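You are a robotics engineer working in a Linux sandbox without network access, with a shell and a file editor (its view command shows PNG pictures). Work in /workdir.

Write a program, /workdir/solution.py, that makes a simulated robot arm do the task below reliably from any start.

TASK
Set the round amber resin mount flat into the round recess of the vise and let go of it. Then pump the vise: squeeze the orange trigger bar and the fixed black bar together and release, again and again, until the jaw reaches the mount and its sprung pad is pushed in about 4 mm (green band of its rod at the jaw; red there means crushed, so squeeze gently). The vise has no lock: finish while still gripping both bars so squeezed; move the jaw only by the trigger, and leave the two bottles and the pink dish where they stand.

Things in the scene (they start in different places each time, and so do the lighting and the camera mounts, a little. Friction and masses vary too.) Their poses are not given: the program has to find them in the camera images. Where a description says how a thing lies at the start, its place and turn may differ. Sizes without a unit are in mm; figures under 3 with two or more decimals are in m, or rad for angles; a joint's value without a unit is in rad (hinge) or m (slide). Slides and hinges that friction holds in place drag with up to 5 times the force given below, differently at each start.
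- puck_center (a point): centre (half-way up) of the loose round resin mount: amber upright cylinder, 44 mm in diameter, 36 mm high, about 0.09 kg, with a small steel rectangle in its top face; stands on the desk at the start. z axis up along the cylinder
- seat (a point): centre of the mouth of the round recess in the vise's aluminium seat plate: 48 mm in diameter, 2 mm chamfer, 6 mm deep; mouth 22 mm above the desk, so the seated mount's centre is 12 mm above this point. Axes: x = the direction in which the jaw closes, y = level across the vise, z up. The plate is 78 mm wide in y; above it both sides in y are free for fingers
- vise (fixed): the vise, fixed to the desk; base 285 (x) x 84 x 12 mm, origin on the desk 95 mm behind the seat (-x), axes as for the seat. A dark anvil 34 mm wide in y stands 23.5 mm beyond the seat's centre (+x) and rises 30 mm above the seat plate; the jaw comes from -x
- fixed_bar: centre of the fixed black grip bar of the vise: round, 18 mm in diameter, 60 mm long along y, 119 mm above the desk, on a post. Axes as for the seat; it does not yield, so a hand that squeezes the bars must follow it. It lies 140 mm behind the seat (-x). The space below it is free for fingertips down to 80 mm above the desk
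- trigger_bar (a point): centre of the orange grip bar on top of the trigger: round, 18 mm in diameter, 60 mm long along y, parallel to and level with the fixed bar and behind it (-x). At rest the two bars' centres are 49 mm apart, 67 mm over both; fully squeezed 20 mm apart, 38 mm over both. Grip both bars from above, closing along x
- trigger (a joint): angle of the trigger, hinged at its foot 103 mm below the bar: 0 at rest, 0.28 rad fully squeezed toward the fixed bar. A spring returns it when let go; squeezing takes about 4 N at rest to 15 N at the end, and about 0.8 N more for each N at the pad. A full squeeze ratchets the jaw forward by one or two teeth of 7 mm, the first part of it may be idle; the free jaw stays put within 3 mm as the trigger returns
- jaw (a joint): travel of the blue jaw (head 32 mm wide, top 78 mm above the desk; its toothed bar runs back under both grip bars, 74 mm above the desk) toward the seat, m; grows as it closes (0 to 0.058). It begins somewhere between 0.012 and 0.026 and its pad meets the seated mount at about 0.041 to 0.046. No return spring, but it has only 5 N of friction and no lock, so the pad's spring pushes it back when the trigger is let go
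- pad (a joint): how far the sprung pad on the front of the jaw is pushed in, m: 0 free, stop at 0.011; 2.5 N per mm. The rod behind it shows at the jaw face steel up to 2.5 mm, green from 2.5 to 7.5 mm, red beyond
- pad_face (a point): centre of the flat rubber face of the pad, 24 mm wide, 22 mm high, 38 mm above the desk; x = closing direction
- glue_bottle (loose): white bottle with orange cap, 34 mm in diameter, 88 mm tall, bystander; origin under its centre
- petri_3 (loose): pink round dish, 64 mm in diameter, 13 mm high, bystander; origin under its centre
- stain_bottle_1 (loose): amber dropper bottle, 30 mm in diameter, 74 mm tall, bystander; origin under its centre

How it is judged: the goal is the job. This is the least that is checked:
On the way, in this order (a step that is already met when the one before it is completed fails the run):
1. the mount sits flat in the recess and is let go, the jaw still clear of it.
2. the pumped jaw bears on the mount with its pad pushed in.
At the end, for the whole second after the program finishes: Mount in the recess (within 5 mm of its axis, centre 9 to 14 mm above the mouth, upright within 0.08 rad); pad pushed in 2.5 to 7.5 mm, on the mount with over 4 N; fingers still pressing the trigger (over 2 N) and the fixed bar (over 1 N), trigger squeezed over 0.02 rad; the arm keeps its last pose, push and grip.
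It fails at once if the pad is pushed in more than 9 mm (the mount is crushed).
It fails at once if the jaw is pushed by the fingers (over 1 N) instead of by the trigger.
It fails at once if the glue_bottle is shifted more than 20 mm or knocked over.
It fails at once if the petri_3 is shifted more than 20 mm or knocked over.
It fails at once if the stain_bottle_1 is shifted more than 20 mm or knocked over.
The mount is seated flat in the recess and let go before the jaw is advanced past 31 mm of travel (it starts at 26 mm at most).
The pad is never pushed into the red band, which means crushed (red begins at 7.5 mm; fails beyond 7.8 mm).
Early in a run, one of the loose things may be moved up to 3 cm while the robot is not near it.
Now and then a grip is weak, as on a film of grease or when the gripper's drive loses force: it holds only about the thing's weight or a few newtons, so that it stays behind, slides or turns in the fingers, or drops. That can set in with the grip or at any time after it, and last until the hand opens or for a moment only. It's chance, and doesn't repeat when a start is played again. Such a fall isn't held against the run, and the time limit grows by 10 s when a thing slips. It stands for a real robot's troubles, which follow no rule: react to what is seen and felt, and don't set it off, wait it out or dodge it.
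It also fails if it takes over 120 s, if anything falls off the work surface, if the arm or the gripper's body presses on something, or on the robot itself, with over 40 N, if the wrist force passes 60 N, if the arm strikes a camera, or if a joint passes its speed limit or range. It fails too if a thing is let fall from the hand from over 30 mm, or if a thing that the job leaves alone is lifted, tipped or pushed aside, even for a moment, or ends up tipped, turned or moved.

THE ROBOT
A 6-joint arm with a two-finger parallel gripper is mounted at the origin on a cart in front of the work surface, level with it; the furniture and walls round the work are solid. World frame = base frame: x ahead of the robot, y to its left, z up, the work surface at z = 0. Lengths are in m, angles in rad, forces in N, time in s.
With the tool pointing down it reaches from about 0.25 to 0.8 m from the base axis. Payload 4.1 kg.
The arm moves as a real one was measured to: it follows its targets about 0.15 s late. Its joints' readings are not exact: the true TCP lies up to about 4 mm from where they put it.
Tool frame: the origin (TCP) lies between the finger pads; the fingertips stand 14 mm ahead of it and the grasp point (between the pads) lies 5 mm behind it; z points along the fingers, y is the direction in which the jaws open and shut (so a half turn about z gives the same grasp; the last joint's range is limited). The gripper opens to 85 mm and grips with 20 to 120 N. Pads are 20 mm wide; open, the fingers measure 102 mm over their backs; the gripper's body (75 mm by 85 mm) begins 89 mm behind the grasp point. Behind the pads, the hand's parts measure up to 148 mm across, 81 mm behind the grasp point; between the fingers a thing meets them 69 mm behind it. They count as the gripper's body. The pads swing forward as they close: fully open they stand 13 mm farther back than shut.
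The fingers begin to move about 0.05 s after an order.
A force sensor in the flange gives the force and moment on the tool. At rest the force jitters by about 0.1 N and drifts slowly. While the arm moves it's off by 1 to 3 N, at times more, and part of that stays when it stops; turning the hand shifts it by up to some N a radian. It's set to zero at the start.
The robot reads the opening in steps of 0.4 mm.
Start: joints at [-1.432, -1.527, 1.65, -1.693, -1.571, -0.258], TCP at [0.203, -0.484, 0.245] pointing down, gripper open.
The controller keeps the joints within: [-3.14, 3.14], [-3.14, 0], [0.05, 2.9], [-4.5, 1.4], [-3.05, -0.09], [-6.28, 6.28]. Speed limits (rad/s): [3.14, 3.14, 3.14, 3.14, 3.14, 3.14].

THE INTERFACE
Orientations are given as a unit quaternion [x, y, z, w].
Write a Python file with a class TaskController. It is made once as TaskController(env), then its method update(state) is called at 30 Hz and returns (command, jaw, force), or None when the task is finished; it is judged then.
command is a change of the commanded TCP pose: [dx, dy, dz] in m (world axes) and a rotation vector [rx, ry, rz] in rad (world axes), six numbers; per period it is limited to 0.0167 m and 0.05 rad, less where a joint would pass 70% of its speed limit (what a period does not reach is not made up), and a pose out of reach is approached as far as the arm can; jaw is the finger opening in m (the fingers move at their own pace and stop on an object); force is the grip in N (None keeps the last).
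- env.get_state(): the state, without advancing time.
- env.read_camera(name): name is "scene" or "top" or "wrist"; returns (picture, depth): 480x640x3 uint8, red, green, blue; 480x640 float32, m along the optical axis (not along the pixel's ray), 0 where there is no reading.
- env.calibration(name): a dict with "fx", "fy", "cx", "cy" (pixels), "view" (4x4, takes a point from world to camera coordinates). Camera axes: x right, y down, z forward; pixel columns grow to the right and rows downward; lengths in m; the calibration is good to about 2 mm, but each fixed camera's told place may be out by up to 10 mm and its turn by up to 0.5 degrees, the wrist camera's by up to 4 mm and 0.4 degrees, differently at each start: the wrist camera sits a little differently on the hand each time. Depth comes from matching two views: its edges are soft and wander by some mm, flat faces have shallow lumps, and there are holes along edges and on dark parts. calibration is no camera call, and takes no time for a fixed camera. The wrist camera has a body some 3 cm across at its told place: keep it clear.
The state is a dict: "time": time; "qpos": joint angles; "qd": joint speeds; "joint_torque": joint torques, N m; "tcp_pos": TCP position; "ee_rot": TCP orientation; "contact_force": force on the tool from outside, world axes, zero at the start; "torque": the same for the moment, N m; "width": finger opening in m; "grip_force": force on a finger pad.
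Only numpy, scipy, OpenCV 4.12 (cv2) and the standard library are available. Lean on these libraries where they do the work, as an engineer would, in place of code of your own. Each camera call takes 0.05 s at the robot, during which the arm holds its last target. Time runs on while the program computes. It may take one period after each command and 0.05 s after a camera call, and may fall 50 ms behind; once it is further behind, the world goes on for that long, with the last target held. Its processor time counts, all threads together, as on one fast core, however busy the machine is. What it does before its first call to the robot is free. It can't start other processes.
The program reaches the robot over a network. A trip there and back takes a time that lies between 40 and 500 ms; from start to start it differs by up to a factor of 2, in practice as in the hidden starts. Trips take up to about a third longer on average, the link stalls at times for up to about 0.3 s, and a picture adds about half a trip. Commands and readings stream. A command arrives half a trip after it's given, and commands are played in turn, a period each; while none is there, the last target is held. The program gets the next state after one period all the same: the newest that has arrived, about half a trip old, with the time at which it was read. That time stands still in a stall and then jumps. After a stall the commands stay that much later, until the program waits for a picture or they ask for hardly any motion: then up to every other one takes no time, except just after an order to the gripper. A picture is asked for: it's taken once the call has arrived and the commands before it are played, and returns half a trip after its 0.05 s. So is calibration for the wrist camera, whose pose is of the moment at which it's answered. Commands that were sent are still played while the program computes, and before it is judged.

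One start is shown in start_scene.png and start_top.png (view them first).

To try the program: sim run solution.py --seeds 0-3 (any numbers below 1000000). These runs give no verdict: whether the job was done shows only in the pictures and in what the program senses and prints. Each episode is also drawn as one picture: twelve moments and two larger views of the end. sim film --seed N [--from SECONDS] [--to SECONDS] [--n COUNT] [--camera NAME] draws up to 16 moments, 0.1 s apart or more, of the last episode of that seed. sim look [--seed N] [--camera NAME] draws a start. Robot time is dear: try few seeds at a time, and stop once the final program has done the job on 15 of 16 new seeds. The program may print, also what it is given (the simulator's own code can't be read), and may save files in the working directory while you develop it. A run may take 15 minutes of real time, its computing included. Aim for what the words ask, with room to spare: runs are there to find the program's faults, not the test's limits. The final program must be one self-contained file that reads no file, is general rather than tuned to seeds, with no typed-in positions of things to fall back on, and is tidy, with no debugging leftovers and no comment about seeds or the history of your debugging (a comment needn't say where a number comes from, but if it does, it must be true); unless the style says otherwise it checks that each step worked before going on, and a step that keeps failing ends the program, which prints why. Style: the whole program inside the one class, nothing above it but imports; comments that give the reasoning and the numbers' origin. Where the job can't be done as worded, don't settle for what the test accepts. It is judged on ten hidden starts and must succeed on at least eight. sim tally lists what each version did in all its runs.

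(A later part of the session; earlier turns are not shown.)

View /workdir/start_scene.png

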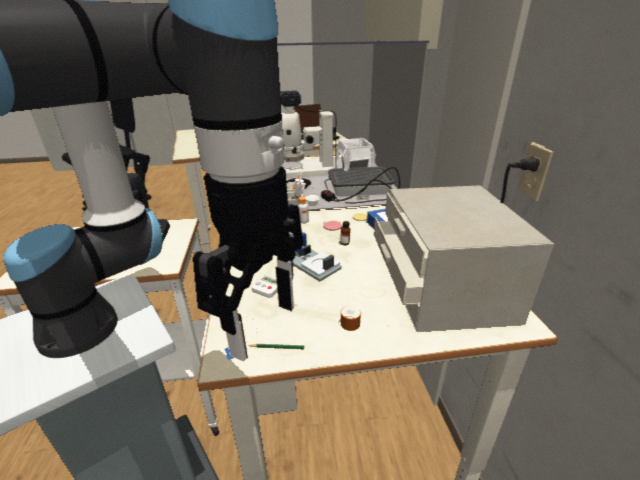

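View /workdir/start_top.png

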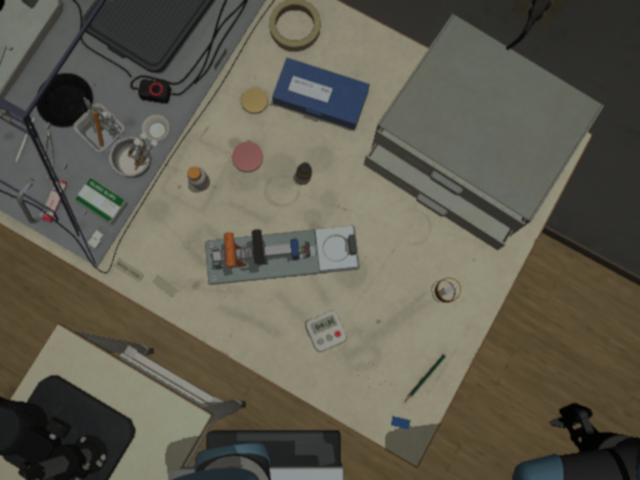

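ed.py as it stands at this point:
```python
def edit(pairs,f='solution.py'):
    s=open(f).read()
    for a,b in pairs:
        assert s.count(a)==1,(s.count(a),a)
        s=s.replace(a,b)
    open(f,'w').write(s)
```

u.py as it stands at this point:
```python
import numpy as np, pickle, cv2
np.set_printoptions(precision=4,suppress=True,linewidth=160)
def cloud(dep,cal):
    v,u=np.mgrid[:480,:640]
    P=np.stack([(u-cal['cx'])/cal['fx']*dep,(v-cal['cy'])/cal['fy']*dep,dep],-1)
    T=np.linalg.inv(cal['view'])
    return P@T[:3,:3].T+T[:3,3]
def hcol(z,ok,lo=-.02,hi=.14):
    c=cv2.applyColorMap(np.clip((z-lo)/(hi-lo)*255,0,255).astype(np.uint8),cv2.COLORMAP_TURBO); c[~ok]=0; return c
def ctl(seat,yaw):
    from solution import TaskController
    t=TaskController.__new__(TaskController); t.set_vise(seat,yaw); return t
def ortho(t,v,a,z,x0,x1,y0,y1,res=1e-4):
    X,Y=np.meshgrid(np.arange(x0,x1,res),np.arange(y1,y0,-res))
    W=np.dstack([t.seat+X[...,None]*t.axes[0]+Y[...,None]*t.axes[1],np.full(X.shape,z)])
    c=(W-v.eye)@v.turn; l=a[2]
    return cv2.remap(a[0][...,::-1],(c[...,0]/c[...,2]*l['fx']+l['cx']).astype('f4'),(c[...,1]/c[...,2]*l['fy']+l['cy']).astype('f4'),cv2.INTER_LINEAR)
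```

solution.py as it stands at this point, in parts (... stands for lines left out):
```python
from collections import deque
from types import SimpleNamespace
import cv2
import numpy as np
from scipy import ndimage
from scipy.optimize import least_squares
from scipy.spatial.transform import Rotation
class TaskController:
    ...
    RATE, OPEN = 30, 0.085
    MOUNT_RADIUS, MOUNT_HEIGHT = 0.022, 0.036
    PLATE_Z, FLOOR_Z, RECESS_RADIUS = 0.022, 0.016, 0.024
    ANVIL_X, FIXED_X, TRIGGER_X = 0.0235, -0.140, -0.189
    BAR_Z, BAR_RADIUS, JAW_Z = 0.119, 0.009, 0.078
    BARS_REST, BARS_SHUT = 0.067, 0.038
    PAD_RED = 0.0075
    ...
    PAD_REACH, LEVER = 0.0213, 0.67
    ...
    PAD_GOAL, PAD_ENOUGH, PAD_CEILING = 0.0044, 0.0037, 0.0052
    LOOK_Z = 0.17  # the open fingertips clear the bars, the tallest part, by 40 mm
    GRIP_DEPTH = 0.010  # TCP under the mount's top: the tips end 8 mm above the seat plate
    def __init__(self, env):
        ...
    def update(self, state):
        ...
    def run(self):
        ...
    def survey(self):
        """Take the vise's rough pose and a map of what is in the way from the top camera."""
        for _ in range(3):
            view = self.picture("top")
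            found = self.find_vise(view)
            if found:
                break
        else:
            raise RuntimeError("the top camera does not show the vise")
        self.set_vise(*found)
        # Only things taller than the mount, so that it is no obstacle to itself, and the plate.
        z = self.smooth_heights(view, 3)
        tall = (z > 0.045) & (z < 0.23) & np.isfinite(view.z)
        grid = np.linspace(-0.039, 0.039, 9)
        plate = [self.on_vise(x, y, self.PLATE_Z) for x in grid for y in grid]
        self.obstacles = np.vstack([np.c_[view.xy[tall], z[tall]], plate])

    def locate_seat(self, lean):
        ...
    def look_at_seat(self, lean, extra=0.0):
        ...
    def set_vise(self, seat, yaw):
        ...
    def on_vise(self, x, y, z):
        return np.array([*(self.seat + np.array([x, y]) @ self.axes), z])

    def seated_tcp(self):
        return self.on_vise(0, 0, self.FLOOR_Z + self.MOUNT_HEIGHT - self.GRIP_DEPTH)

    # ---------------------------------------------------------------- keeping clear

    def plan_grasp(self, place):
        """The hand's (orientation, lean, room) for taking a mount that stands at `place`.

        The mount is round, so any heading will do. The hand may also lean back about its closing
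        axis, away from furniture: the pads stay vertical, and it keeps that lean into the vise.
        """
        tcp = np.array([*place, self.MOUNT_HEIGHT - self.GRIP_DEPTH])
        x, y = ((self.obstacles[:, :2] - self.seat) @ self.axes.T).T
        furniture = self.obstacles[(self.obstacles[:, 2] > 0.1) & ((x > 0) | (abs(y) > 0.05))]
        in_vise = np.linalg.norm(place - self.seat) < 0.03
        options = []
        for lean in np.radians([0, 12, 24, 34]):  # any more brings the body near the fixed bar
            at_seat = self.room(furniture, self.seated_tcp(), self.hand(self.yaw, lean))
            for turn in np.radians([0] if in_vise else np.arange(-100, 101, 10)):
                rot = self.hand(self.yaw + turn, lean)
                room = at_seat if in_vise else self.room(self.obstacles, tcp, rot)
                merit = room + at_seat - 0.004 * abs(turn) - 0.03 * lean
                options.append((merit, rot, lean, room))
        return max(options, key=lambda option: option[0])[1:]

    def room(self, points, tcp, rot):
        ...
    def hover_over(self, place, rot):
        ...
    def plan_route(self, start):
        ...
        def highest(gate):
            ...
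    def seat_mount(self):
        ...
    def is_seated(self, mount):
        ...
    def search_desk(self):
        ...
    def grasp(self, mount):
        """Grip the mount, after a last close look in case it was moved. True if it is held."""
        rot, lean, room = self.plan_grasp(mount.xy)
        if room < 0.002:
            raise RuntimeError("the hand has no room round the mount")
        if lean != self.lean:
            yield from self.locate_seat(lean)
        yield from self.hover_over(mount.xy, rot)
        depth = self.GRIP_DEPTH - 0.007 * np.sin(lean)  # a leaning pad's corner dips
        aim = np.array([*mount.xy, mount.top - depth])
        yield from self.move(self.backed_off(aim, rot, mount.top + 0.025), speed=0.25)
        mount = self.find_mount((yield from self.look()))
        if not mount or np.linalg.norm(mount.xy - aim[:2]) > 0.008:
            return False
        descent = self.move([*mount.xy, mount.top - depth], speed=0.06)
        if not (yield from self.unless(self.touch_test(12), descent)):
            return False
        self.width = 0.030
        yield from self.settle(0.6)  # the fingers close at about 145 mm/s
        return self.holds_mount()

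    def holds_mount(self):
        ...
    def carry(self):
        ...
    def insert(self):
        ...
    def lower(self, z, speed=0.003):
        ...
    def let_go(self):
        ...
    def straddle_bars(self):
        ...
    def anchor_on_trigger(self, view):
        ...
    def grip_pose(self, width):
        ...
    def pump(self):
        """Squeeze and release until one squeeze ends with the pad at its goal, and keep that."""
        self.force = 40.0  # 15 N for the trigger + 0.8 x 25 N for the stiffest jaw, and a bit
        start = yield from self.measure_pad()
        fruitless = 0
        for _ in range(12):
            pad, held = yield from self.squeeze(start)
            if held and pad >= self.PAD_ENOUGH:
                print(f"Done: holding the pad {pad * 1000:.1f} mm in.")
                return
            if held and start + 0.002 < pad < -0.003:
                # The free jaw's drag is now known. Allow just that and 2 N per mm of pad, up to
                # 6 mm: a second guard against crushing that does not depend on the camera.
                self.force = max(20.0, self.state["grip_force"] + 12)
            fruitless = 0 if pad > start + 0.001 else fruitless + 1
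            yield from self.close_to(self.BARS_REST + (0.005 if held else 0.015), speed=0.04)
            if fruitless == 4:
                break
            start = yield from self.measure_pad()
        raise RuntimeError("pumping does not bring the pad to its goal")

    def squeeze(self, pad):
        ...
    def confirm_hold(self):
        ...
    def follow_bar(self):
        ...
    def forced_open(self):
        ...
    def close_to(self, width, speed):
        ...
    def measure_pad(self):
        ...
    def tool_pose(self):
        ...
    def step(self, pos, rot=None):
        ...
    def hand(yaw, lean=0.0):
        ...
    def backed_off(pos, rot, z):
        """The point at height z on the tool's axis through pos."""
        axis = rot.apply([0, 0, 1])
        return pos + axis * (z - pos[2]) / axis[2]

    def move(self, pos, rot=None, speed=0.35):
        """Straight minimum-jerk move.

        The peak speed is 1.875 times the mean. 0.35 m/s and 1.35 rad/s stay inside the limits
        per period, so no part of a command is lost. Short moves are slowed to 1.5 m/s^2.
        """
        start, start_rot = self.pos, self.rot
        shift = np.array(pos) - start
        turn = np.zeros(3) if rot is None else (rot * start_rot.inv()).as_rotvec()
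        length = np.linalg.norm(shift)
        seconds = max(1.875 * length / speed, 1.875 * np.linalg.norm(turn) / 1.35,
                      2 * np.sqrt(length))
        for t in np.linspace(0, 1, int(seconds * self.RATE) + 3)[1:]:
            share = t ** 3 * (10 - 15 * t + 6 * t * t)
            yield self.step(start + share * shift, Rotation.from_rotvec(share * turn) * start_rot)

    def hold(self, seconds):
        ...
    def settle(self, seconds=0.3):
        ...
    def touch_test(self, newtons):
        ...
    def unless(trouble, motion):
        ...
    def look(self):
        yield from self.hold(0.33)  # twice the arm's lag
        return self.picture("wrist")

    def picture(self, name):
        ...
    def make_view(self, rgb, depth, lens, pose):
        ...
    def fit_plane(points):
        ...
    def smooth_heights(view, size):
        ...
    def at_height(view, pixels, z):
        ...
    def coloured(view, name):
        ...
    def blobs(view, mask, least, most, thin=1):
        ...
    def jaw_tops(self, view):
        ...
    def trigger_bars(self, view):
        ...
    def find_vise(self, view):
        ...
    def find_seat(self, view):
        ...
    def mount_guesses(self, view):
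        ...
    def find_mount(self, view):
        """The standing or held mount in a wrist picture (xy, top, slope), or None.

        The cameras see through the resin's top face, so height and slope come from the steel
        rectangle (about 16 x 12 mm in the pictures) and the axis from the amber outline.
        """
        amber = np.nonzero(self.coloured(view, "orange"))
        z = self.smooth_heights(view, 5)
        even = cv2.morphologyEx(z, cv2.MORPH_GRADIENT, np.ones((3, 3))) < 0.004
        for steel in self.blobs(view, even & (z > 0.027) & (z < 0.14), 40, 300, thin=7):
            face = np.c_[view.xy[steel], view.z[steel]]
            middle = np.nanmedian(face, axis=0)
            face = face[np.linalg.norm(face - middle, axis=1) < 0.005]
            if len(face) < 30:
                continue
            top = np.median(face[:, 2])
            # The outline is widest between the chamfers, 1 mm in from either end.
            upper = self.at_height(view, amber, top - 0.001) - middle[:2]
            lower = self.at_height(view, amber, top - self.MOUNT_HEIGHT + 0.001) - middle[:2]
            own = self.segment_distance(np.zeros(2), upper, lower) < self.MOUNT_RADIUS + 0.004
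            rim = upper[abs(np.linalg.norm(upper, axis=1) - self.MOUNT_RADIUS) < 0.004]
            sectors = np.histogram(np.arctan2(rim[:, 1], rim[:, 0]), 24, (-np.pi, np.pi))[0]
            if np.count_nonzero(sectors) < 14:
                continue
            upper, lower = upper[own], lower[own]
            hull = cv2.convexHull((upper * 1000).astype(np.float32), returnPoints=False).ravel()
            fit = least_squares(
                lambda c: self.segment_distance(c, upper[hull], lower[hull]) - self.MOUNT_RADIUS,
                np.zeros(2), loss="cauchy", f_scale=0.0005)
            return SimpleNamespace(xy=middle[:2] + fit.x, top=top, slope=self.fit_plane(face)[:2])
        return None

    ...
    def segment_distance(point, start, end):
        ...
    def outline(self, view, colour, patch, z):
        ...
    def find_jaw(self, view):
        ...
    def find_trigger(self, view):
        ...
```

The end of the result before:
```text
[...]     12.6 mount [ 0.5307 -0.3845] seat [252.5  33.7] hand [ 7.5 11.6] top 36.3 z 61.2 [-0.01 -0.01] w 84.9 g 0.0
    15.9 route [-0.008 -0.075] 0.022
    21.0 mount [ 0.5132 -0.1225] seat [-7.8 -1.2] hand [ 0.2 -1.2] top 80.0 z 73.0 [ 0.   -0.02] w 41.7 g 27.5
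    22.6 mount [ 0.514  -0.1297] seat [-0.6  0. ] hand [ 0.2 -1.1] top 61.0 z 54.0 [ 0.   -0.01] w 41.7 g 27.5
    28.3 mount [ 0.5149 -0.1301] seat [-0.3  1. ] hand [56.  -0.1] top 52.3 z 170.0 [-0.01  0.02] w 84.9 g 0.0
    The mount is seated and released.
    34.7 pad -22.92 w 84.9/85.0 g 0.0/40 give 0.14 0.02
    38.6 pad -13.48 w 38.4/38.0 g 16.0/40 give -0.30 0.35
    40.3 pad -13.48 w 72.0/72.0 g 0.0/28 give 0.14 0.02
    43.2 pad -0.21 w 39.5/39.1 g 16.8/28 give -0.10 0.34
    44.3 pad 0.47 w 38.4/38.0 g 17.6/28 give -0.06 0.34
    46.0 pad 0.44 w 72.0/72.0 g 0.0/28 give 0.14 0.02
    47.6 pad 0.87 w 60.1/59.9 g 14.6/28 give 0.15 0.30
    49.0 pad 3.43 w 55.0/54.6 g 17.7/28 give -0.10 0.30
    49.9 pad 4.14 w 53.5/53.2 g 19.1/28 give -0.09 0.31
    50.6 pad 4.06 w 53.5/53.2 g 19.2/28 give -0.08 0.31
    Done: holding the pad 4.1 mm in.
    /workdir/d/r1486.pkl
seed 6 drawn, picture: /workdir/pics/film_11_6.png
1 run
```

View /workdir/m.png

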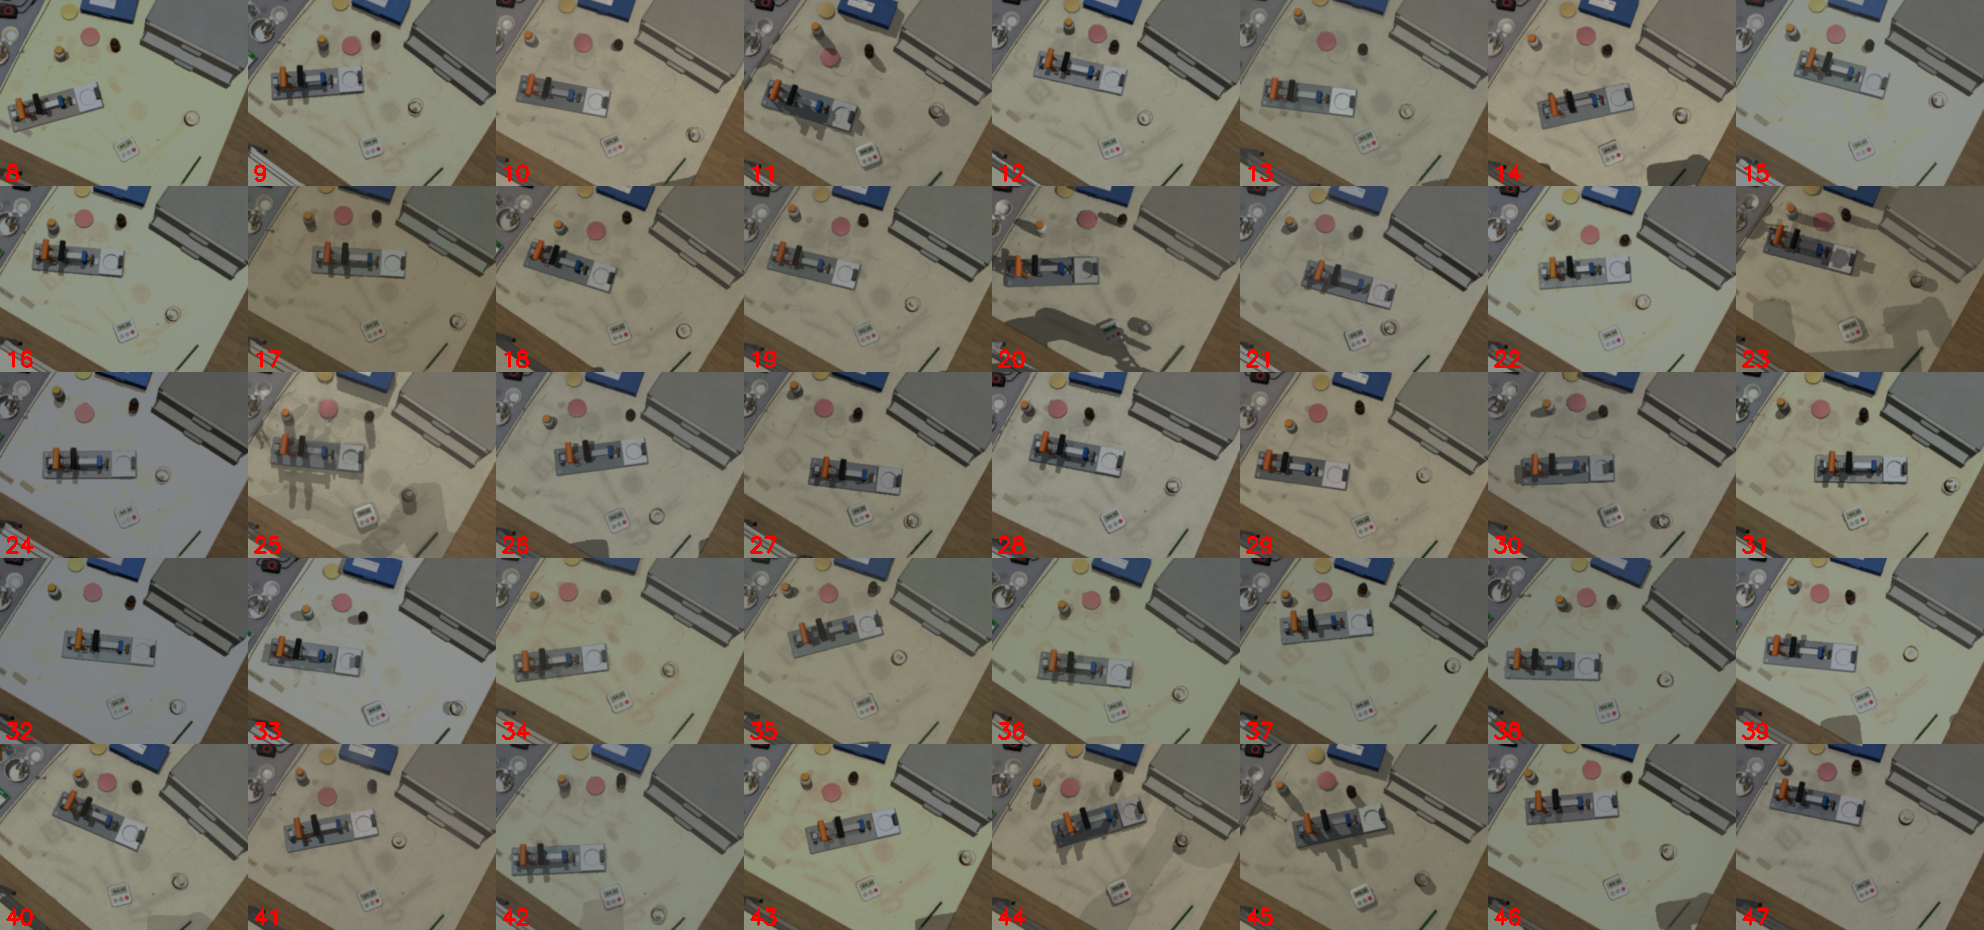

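```bash
cd /workdir; python3 - <<'E'
from ed import edit
edit([
('''        # Only things taller than the mount, so that it is no obstacle to itself, and the plate.
''','''        # Only things taller than the mount, so that it is no obstacle to itself.
'''),
('''        grid = np.linspace(-0.039, 0.039, 9)
        plate = [self.on_vise(x, y, self.PLATE_Z) for x in grid for y in grid]
        self.obstacles = np.vstack([np.c_[view.xy[tall], z[tall]], plate])
''','''        self.obstacles = np.c_[view.xy[tall], z[tall]]
'''),
('def plan_grasp(self, place):','def plan_grasp(self, place, clutter=None):'),
('''and it keeps that lean into the vise.
''','''and it keeps that lean into the vise.
        Low `clutter` only concerns the fingertips, so a third as much room is enough for it.
'''),
('''                options.append((merit''','''                if clutter is not None and not in_vise:
                    merit += min(self.room(clutter, tcp, rot), 0.01)
                options.append((merit'''),
('self.plan_grasp(mount.xy)','self.plan_grasp(mount.xy, mount.clutter)'),
('(xy, top, slope), or None.','(xy, top, slope, clutter), or None.'),
('''            return SimpleNamespace(xy=middle[:2] + fit.x, top=top, slope=self.fit_plane(face)[:2])
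''','''            xy = middle[:2] + fit.x
            reach = np.linalg.norm(view.xy - xy, axis=-1)
            low = ndimage.binary_erosion(even & (z > 0.011) & (z < 0.06), iterations=2)
            low &= (reach > self.MOUNT_RADIUS + 0.006) & (reach < 0.08)
            return SimpleNamespace(xy=xy, top=top, slope=self.fit_plane(face)[:2],
                                   clutter=np.c_[view.xy[low], z[low]][::13])
'''),
('''        The peak speed is 1.875 times the mean. 0.35 m/s and 1.35 rad/s stay inside the limits
        per period, so no part of a command is lost. Short moves are slowed to 1.5 m/s^2.
''','''        The peak speed is 1.875 times the mean. 0.35 m/s and 1.35 rad/s stay inside the limits
        per period, so no part of a command is lost. The last joint also has to undo the base's
        swing, so travel adds to a turn's time. Short moves are slowed to 1.5 m/s^2.
'''),
('''        seconds = max(1.875 * length / speed, 1.875 * np.linalg.norm(turn) / 1.35,
''','''        seconds = max(1.875 * length / speed, 1.875 * (np.linalg.norm(turn) / 1.35 + length / 0.8),
'''),
('''        return self.picture("wrist")
''','''        view = self.picture("wrist")
        if self.pos[2] > self.LOOK_Z - 0.01 and np.abs(self.state["qd"]).max() < 0.005:
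            # At rest in free air the arm is on its target: drop any error in the tally of it.
            self.pos = np.array(self.state["tcp_pos"], dtype=float)
            self.rot = Rotation.from_quat(self.state["ee_rot"])
        return view
'''),
('''                # The free jaw's drag is now known. Allow just that and 2 N per mm of pad, up to
                # 6 mm: a second guard against crushing that does not depend on the camera.
                self.force = max(20.0, self.state["grip_force"] + 12)''','''                # The free jaw's drag is now known. To be gentle, allow only that plus 2 N per mm
                # for 6.5 mm of pad.
                self.force = max(20.0, self.state["grip_force"] + 13)'''),
])
edit([('''def plan_grasp(s,p):
        r=super().plan_grasp(p)''','''def plan_grasp(s,p,*a):
        r=super().plan_grasp(p,*a)''')],'part_dbg.txt')
E
cat solution.py part_dbg.txt > dev.py; sim run dev.py --seeds 41,35,21,23
```

```text
seed 41: ran (50.28 s, 0.56 s of it while the program computed)
  peaks (forces smoothed over 0.04 s; joint_speed as a share of its limit): {'wrist_N': 10.16, 'joint_speed': 0.38}
  printed:
    4.6 seat [ 0.6215 -0.1105] [ 0.6136 -0.1181] -1.368
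    5.0 plan [ 0.5817 -0.2259] [-12. -68.] 0.027
    6.8 mount [ 0.5834 -0.2209] seat [100.5 -59.5] hand [30.2  8.8] top 36.4 z 201.5 [0.   0.01] w 84.9 g 0.0
    6.8 plan [ 0.5834 -0.2209] [-12. -68.] 0.029
    8.6 seat [ 0.6213 -0.1097] [ 0.6215 -0.1105] -1.368
    11.4 mount [ 0.5831 -0.2211] seat [101.5 -59.9] hand [7.2 0.8] top 36.3 z 61.4 [0.02 0.01] w 84.9 g 0.0
    14.4 route [-0.008 -0.075] 0.022
    17.2 mount [ 0.6199 -0.1016] seat [-8.2  0.2] hand [-0.2  0.2] top 81.0 z 73.0 [0. 0.] w 42.1 g 25.6
    19.0 mount [ 0.6213 -0.1093] seat [-0.3  0. ] hand [0.1 0.2] top 61.1 z 53.0 [-0.02 -0.  ] w 42.1 g 25.6
    24.9 mount [ 0.6218 -0.1088] seat [-0.7  0.7] hand [26.7  0.8] top 52.2 z 170.0 [-0.02  0.01] w 84.9 g 0.0
    The mount is seated and released.
    32.0 pad -27.84 w 84.9/85.0 g 0.0/40 give -0.00 -0.01
    36.0 pad -13.39 w 38.4/38.0 g 16.0/40 give -0.37 0.36
    37.9 pad -13.53 w 72.0/72.0 g 0.0/29 give -0.01 -0.00
    41.0 pad -0.26 w 39.5/39.1 g 17.0/29 give -0.14 0.43
    42.0 pad 0.37 w 38.4/38.0 g 18.3/29 give -0.08 0.43
    43.8 pad 0.40 w 72.0/72.0 g 0.0/29 give 0.00 -0.01
    45.5 pad 0.86 w 60.1/59.8 g 15.5/29 give 0.13 0.41
    46.8 pad 3.41 w 55.0/54.6 g 18.7/29 give -0.12 0.41
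    47.9 pad 4.18 w 53.5/53.1 g 20.1/29 give -0.08 0.42
    48.7 pad 4.05 w 53.5/53.1 g 20.1/29 give -0.09 0.41
    Done: holding the pad 4.0 mm in.
    /workdir/d/r1894.pkl
seed 35: ran (44.49 s, 0.52 s of it while the program computed)
  peaks (forces smoothed over 0.04 s; joint_speed as a share of its limit): {'wrist_N': 9.67, 'joint_speed': 0.37}
  printed:
    4.4 seat [ 0.6392 -0.1333] [ 0.6383 -0.146 ] -1.296
    4.8 plan [ 0.559  -0.2459] [-12. -64.] 0.03
    6.5 mount [ 0.5563 -0.2325] seat [  72.9 -106.7] hand [21.2  7.2] top 36.3 z 202.3 [-0.05  0.02] w 84.9 g 0.0
    6.5 plan [ 0.5563 -0.2325] [-12. -84.] 0.029
    8.3 seat [ 0.6401 -0.1334] [ 0.6392 -0.1333] -1.296
    10.8 mount [ 0.5563 -0.232 ] seat [  72.1 -107.5] hand [ 6.5 -1.2] top 36.3 z 61.3 [0.01 0.01] w 84.9 g 0.0
    13.9 route [-0.008 -0.1  ] 0.022
    16.6 mount [ 0.6365 -0.1261] seat [-8.  -1.4] hand [-0.  -1.4] top 80.9 z 73.0 [0.01 0.  ] w 41.7 g 25.8
    18.4 mount [ 0.6401 -0.1329] seat [-0.5  0.1] hand [ 0.  -1.3] top 61.0 z 53.1 [-0.   -0.01] w 41.7 g 25.8
    24.0 mount [ 0.6405 -0.1331] seat [-0.3  0.4] hand [27.1 -0.9] top 52.4 z 170.0 [0.01 0.  ] w 84.9 g 0.0
    The mount is seated and released.
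    31.0 pad -21.15 w 84.9/85.0 g 0.0/40 give -0.00 0.00
    34.9 pad -6.33 w 38.4/38.0 g 16.4/40 give -0.24 0.34
    36.6 pad -6.41 w 72.0/72.0 g 0.0/29 give 0.00 0.00
    38.9 pad -0.33 w 49.8/49.7 g 15.3/29 give -0.02 0.28
    40.3 pad 3.71 w 43.2/42.6 g 21.6/29 give -0.25 0.45
    41.1 pad 3.58 w 43.2/42.6 g 21.7/29 give -0.13 0.46
    42.2 pad 4.34 w 41.7/41.4 g 23.6/29 give -0.14 0.48
    43.0 pad 4.28 w 41.7/41.4 g 23.7/29 give -0.09 0.48
    Done: holding the pad 4.3 mm in.
    /workdir/d/r1900.pkl
seed 21: ran (41.77 s, 0.41 s of it while the program computed)
  peaks (forces smoothed over 0.04 s; joint_speed as a share of its limit): {'wrist_N': 9.22, 'joint_speed': 0.42}
  printed:
    3.7 seat [ 0.5318 -0.1993] [ 0.5302 -0.2033] -1.81
    4.1 plan [ 0.4382 -0.2626] [   0. -104.] 0.03
    5.8 mount [ 0.4434 -0.2565] seat [ 76.5 -72.3] hand [-7.2  3.6] top 36.2 z 170.0 [-0.04 -0.01] w 84.9 g 0.0
    5.8 plan [ 0.4434 -0.2565] [   0. -114.] 0.03
    7.9 mount [ 0.4432 -0.2559] seat [ 76.  -72.7] hand [-0.5 -0.4] top 36.2 z 61.2 [0.01 0.03] w 84.9 g 0.0
    11.1 route [-0.008 -0.075] 0.022
    13.6 mount [ 0.5337 -0.1908] seat [-8.7 -0.1] hand [-0.7 -0.1] top 82.1 z 73.0 [ 0. -0.] w 42.1 g 25.7
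    15.3 mount [ 0.5324 -0.1999] seat [0.4 0.8] hand [0.3 0.6] top 61.1 z 51.9 [-0.01 -0.01] w 42.1 g 25.7
    21.1 mount [ 0.5315 -0.199 ] seat [-0.2 -0.4] hand [0.6 0.3] top 52.2 z 170.0 [-0.   -0.01] w 84.9 g 0.0
    The mount is seated and released.
    28.1 pad -19.84 w 84.9/85.0 g 0.0/40 give 0.00 -0.00
    31.9 pad -6.88 w 38.4/38.0 g 14.4/40 give -0.07 0.30
    33.7 pad -7.06 w 72.0/72.0 g 0.0/27 give 0.00 0.00
    36.1 pad -0.36 w 49.1/48.7 g 13.5/27 give 0.02 0.22
    37.5 pad 3.73 w 42.1/41.6 g 20.3/27 give -0.27 0.37
    38.3 pad 3.60 w 42.1/41.6 g 20.5/27 give -0.14 0.36
    39.3 pad 4.42 w 41.0/40.4 g 22.3/27 give -0.15 0.37
    40.3 pad 4.31 w 41.0/40.4 g 22.5/27 give -0.10 0.37
    Done: holding the pad 4.3 mm in.
    /workdir/d/r1897.pkl
seed 23: ran (62.53 s, 0.52 s of it while the program computed)
  peaks (forces smoothed over 0.04 s; joint_speed as a share of its limit): {'wrist_N': 14.48, 'joint_speed': 0.52}
  printed:
    4.4 seat [ 0.6097 -0.0945] [ 0.601  -0.1105] -1.821
    6.2 no mount
    7.7 no mount
    8.2 plan [ 0.554  -0.3559] [-34. -34.] 0.024
    11.8 mount [ 0.5595 -0.3483] seat [258.3  14.1] hand [ 33.4 119.5] top 36.4 z 219.0 [-0.04  0.  ] w 84.9 g 0.0
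    11.8 plan [ 0.5595 -0.3483] [-34. -34.] 0.024
    15.4 seat [ 0.6107 -0.0929] [ 0.6097 -0.0945] -1.821
    20.1 mount [ 0.5591 -0.348 ] seat [259.9  13.1] hand [ 7.  19.2] top 36.3 z 61.4 [-0.02 -0.04] w 84.9 g 0.0
    23.4 route [-0.008 -0.075] 0.022
    28.8 mount [ 0.6128 -0.0854] seat [-7.8  0.2] hand [0.2 0.2] top 78.0 z 73.0 [0.01 0.01] w 41.7 g 27.3
    30.6 mount [ 0.611  -0.0925] seat [-0.5  0.1] hand [0.3 0.3] top 61.1 z 56.0 [ 0.02 -0.01] w 41.7 g 27.3
    36.6 mount [ 0.6116 -0.0921] seat [-1.   0.7] hand [82.8  1. ] top 52.0 z 170.0 [-0.01 -0.04] w 84.9 g 0.0
    The mount is seated and released.
    43.9 pad -22.73 w 84.9/85.0 g 0.0/40 give 0.01 -0.01
    47.9 pad -13.70 w 38.4/38.0 g 16.4/40 give -0.46 0.41
    49.7 pad -13.81 w 72.0/72.0 g 0.0/29 give 0.00 -0.00
    52.9 pad -0.32 w 39.1/38.6 g 18.0/29 give -0.18 0.41
    54.0 pad -0.05 w 38.4/38.0 g 19.3/29 give -0.09 0.41
    55.9 pad 0.04 w 72.0/72.0 g 0.0/29 give 0.00 -0.01
    57.7 pad 0.81 w 59.8/59.3 g 16.7/29 give 0.12 0.41
    59.0 pad 3.38 w 54.2/53.9 g 19.9/29 give -0.12 0.41
    60.1 pad 4.17 w 52.8/52.4 g 21.4/29 give -0.10 0.42
    61.0 pad 4.11 w 52.8/52.4 g 21.5/29 give -0.10 0.42
    Done: holding the pad 4.1 mm in.
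    /workdir/d/r1899.pkl
seed 21 drawn, picture: /workdir/pics/film_15_21.png
seed 23 drawn, picture: /workdir/pics/film_15_23.png
seed 35 drawn, picture: /workdir/pics/film_15_35.png
seed 41 drawn, picture: /workdir/pics/film_15_41.png
4 run
```

```bash
cd /workdir; cat > a6.py <<'E'
from u import *
import glob
for f in sorted(glob.glob('d/r*.pkl')):
    sh,L,seat,yaw=pickle.load(open(f,'rb')); t=ctl(seat,yaw)
    for k,(st,a) in enumerate(sh):
        if a[2]['fx']<400:
            v=t.make_view(*a); o=t.coloured(v,'orange'); print(f,k)
            for p in t.blobs(v,o&(v.z>.006)&(v.z<.06),100,5000):
                pl=np.median(v.xy[p],0); aw=pl-v.eye[:2]; pl=pl+.0176*aw/np.linalg.norm(aw); d=np.linalg.norm(v.xy-pl,axis=-1)<.025
                print('   ',pl.round(3),int(v.area[p].sum()*1e6),np.median(v.hsv[p],0),'zmax',v.z[p].max().round(3),(d&(v.z>.062)&(v.z<.13)).sum(),(d&(v.z>.047)&(v.z<.07)).sum())
    v=t.make_view(*sh[0][1]); print('   top',[(int(v.area[p].sum()*1e6),np.median(v.hsv[p],0)) for p in t.trigger_bars(v)+t.jaw_tops(v)])
sh=pickle.load(open('d/r1899.pkl','rb'))[0]
cv2.imwrite('m.png',np.vstack([np.hstack([sh[k][1][0][...,::-1] for k in r]) for r in ((2,7,8),(9,11,12))]))
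E
python3 a6.py
```

View /workdir/m.png

```text
d/r1269.pkl 2
    [1.471 1.16 ] 3343 [ 10.  142.   44.5] zmax 0.059 10 22
    [ 0.468 -0.224] 881 [ 11. 201.  87.] zmax 0.032 0 0
    [ 0.697 -0.164] 817 [ 13. 187.  54.] zmax 0.059 27 60
    [0.653 0.064] 304 [ 10. 163. 144.] zmax 0.054 105 27
    [0.759 0.068] 110 [ 11.  138.  131.5] zmax 0.047 60 67
   top [(899, array([ 11., 198., 147.])), (332, array([109., 178.,  87.]))]
d/r1270.pkl 2
    [1.487 1.165] 2395 [ 10. 141.  45.] zmax 0.06 3 11
    [ 0.737 -0.136] 1021 [ 13.  184.5  49. ] zmax 0.06 41 69
    [ 0.436 -0.246] 898 [ 12. 198.  68.] zmax 0.034 0 0
    [0.581 0.046] 300 [ 10. 180. 124.] zmax 0.058 183 41
   top [(936, array([ 11., 199., 144.])), (289, array([109., 179.,  99.]))]
d/r1368.pkl 2
    [ 0.447 -0.227] 777 [ 12. 135. 101.] zmax 0.034 0 0
    [0.652 0.056] 212 [ 10.  139.5 138. ] zmax 0.059 97 30
    [1.505 1.153] 205 [ 12. 127.  53.] zmax 0.037 0 0
    [ 0.732 -0.138] 175 [ 12.  142.5  87. ] zmax 0.059 35 64
   top [(817, array([ 13., 197., 138.])), (336, array([107., 177., 113.]))]
d/r1369.pkl 2
    [1.487 1.171] 3531 [ 10.  152.5  50. ] zmax 0.06 48 17
    [ 0.426 -0.325] 855 [ 11. 203.  79.] zmax 0.034 0 0
    [0.503 0.18 ] 335 [  8. 158. 130.] zmax 0.059 79 30
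    [ 0.749 -0.136] 303 [ 12.  189.5  71. ] zmax 0.06 17 35
    [0.77  0.083] 119 [ 11. 144. 127.] zmax 0.048 53 63
    [0.781 0.318] 113 [ 13.5 148.5 174.5] zmax 0.055 6 5
   top [(975, array([ 12., 196., 132.])), (384, array([108., 177., 112.]))]
d/r1370.pkl 2
    [ 0.43 -0.28] 770 [ 12. 136.  87.] zmax 0.034 0 0
    [ 0.735 -0.136] 257 [ 13. 147.  80.] zmax 0.057 27 61
    [0.662 0.049] 226 [ 10. 163. 122.] zmax 0.06 127 32
   top [(889, array([ 13., 199., 120.])), (300, array([108., 182.,  89.]))]
d/r1486.pkl 2
    [ 0.53  -0.387] 733 [ 12.  136.5 113. ] zmax 0.034 0 0
    [0.521 0.066] 247 [ 10. 164. 160.] zmax 0.058 141 36
    [ 0.699 -0.081] 180 [ 12.  130.5  98.5] zmax 0.059 29 72
   top [(794, array([ 14., 167., 121.])), (283, array([110., 136.,  89.]))]
d/r1894.pkl 2
    [ 0.582 -0.226] 921 [ 12. 197.  72.] zmax 0.033 0 0
    [ 0.745 -0.137] 659 [ 13. 138.  54.] zmax 0.056 28 68
    [0.585 0.08 ] 343 [ 11. 182. 100.] zmax 0.058 180 59
   top [(774, array([ 12., 191., 124.])), (263, array([109. , 119.5,  83. ]))]
d/r1897.pkl 2
    [1.444 1.173] 1247 [ 10.  144.   51.5] zmax 0.058 8 15
    [ 0.438 -0.263] 828 [ 12. 201.  87.] zmax 0.035 0 0
    [ 0.721 -0.127] 470 [ 12. 188.  59.] zmax 0.06 20 53
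    [ 0.571 -0.008] 261 [  9. 178. 108.] zmax 0.059 114 33
    [0.837 0.192] 137 [ 13.  180.   77.5] zmax 0.035 0 0
   top [(907, array([ 11., 169., 134.])), (253, array([110. , 142. , 104.5]))]
d/r1899.pkl 2
    [ 0.748 -0.103] 1075 [ 12.  143.5  70. ] zmax 0.059 26 58
    [ 0.555 -0.355] 929 [ 11. 164. 104.] zmax 0.032 11 0
    [0.646 0.099] 211 [ 10.  150.5 129. ] zmax 0.057 90 32
    [1.434 1.167] 125 [ 11. 127.  52.] zmax 0.045 39 17
    [0.842 0.162] 105 [ 13.  157.5 116. ] zmax 0.057 0 0
    [0.839 0.015] 103 [ 20. 128. 202.] zmax 0.011 0 0
d/r1899.pkl 4
    [ 0.748 -0.103] 1049 [ 12. 146.  69.] zmax 0.06 28 62
    [ 0.555 -0.356] 923 [ 12. 163. 102.] zmax 0.033 19 0
    [0.842 0.015] 342 [ 20.  128.5 188.5] zmax 0.033 0 0
    [1.445 1.179] 211 [ 11. 130.  52.] zmax 0.058 31 11
    [0.646 0.099] 157 [ 10. 149. 129.] zmax 0.059 96 28
d/r1899.pkl 6
    [ 0.748 -0.103] 1077 [ 12. 144.  69.] zmax 0.058 24 59
    [ 0.554 -0.356] 922 [ 12. 163. 103.] zmax 0.033 4 0
    [0.841 0.015] 285 [ 20. 128. 187.] zmax 0.026 0 0
    [0.65 0.1 ] 222 [ 10. 165. 135.] zmax 0.058 71 22
    [1.441 1.16 ] 124 [ 12. 125.  52.] zmax 0.055 34 12
    [0.836 0.156] 117 [ 13. 164. 107.] zmax 0.053 0 0
   top [(846, array([ 11., 206., 103.])), (365, array([107. , 178. ,  59.5]))]
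d/r1900.pkl 2
    [1.497 1.152] 3184 [ 10. 154.  43.] zmax 0.06 57 19
    [ 0.559 -0.246] 1010 [ 11. 202.  80.] zmax 0.033 0 0
    [0.591 0.04 ] 421 [  9. 204. 117.] zmax 0.06 212 65
    [0.616 0.043] 203 [  9.  188.5 112. ] zmax 0.047 82 8
    [0.849 0.013] 169 [ 21. 128. 225.] zmax 0.009 2 0
   top [(818, array([ 11., 168., 130.])), (248, array([109., 111.,  84.]))]
```

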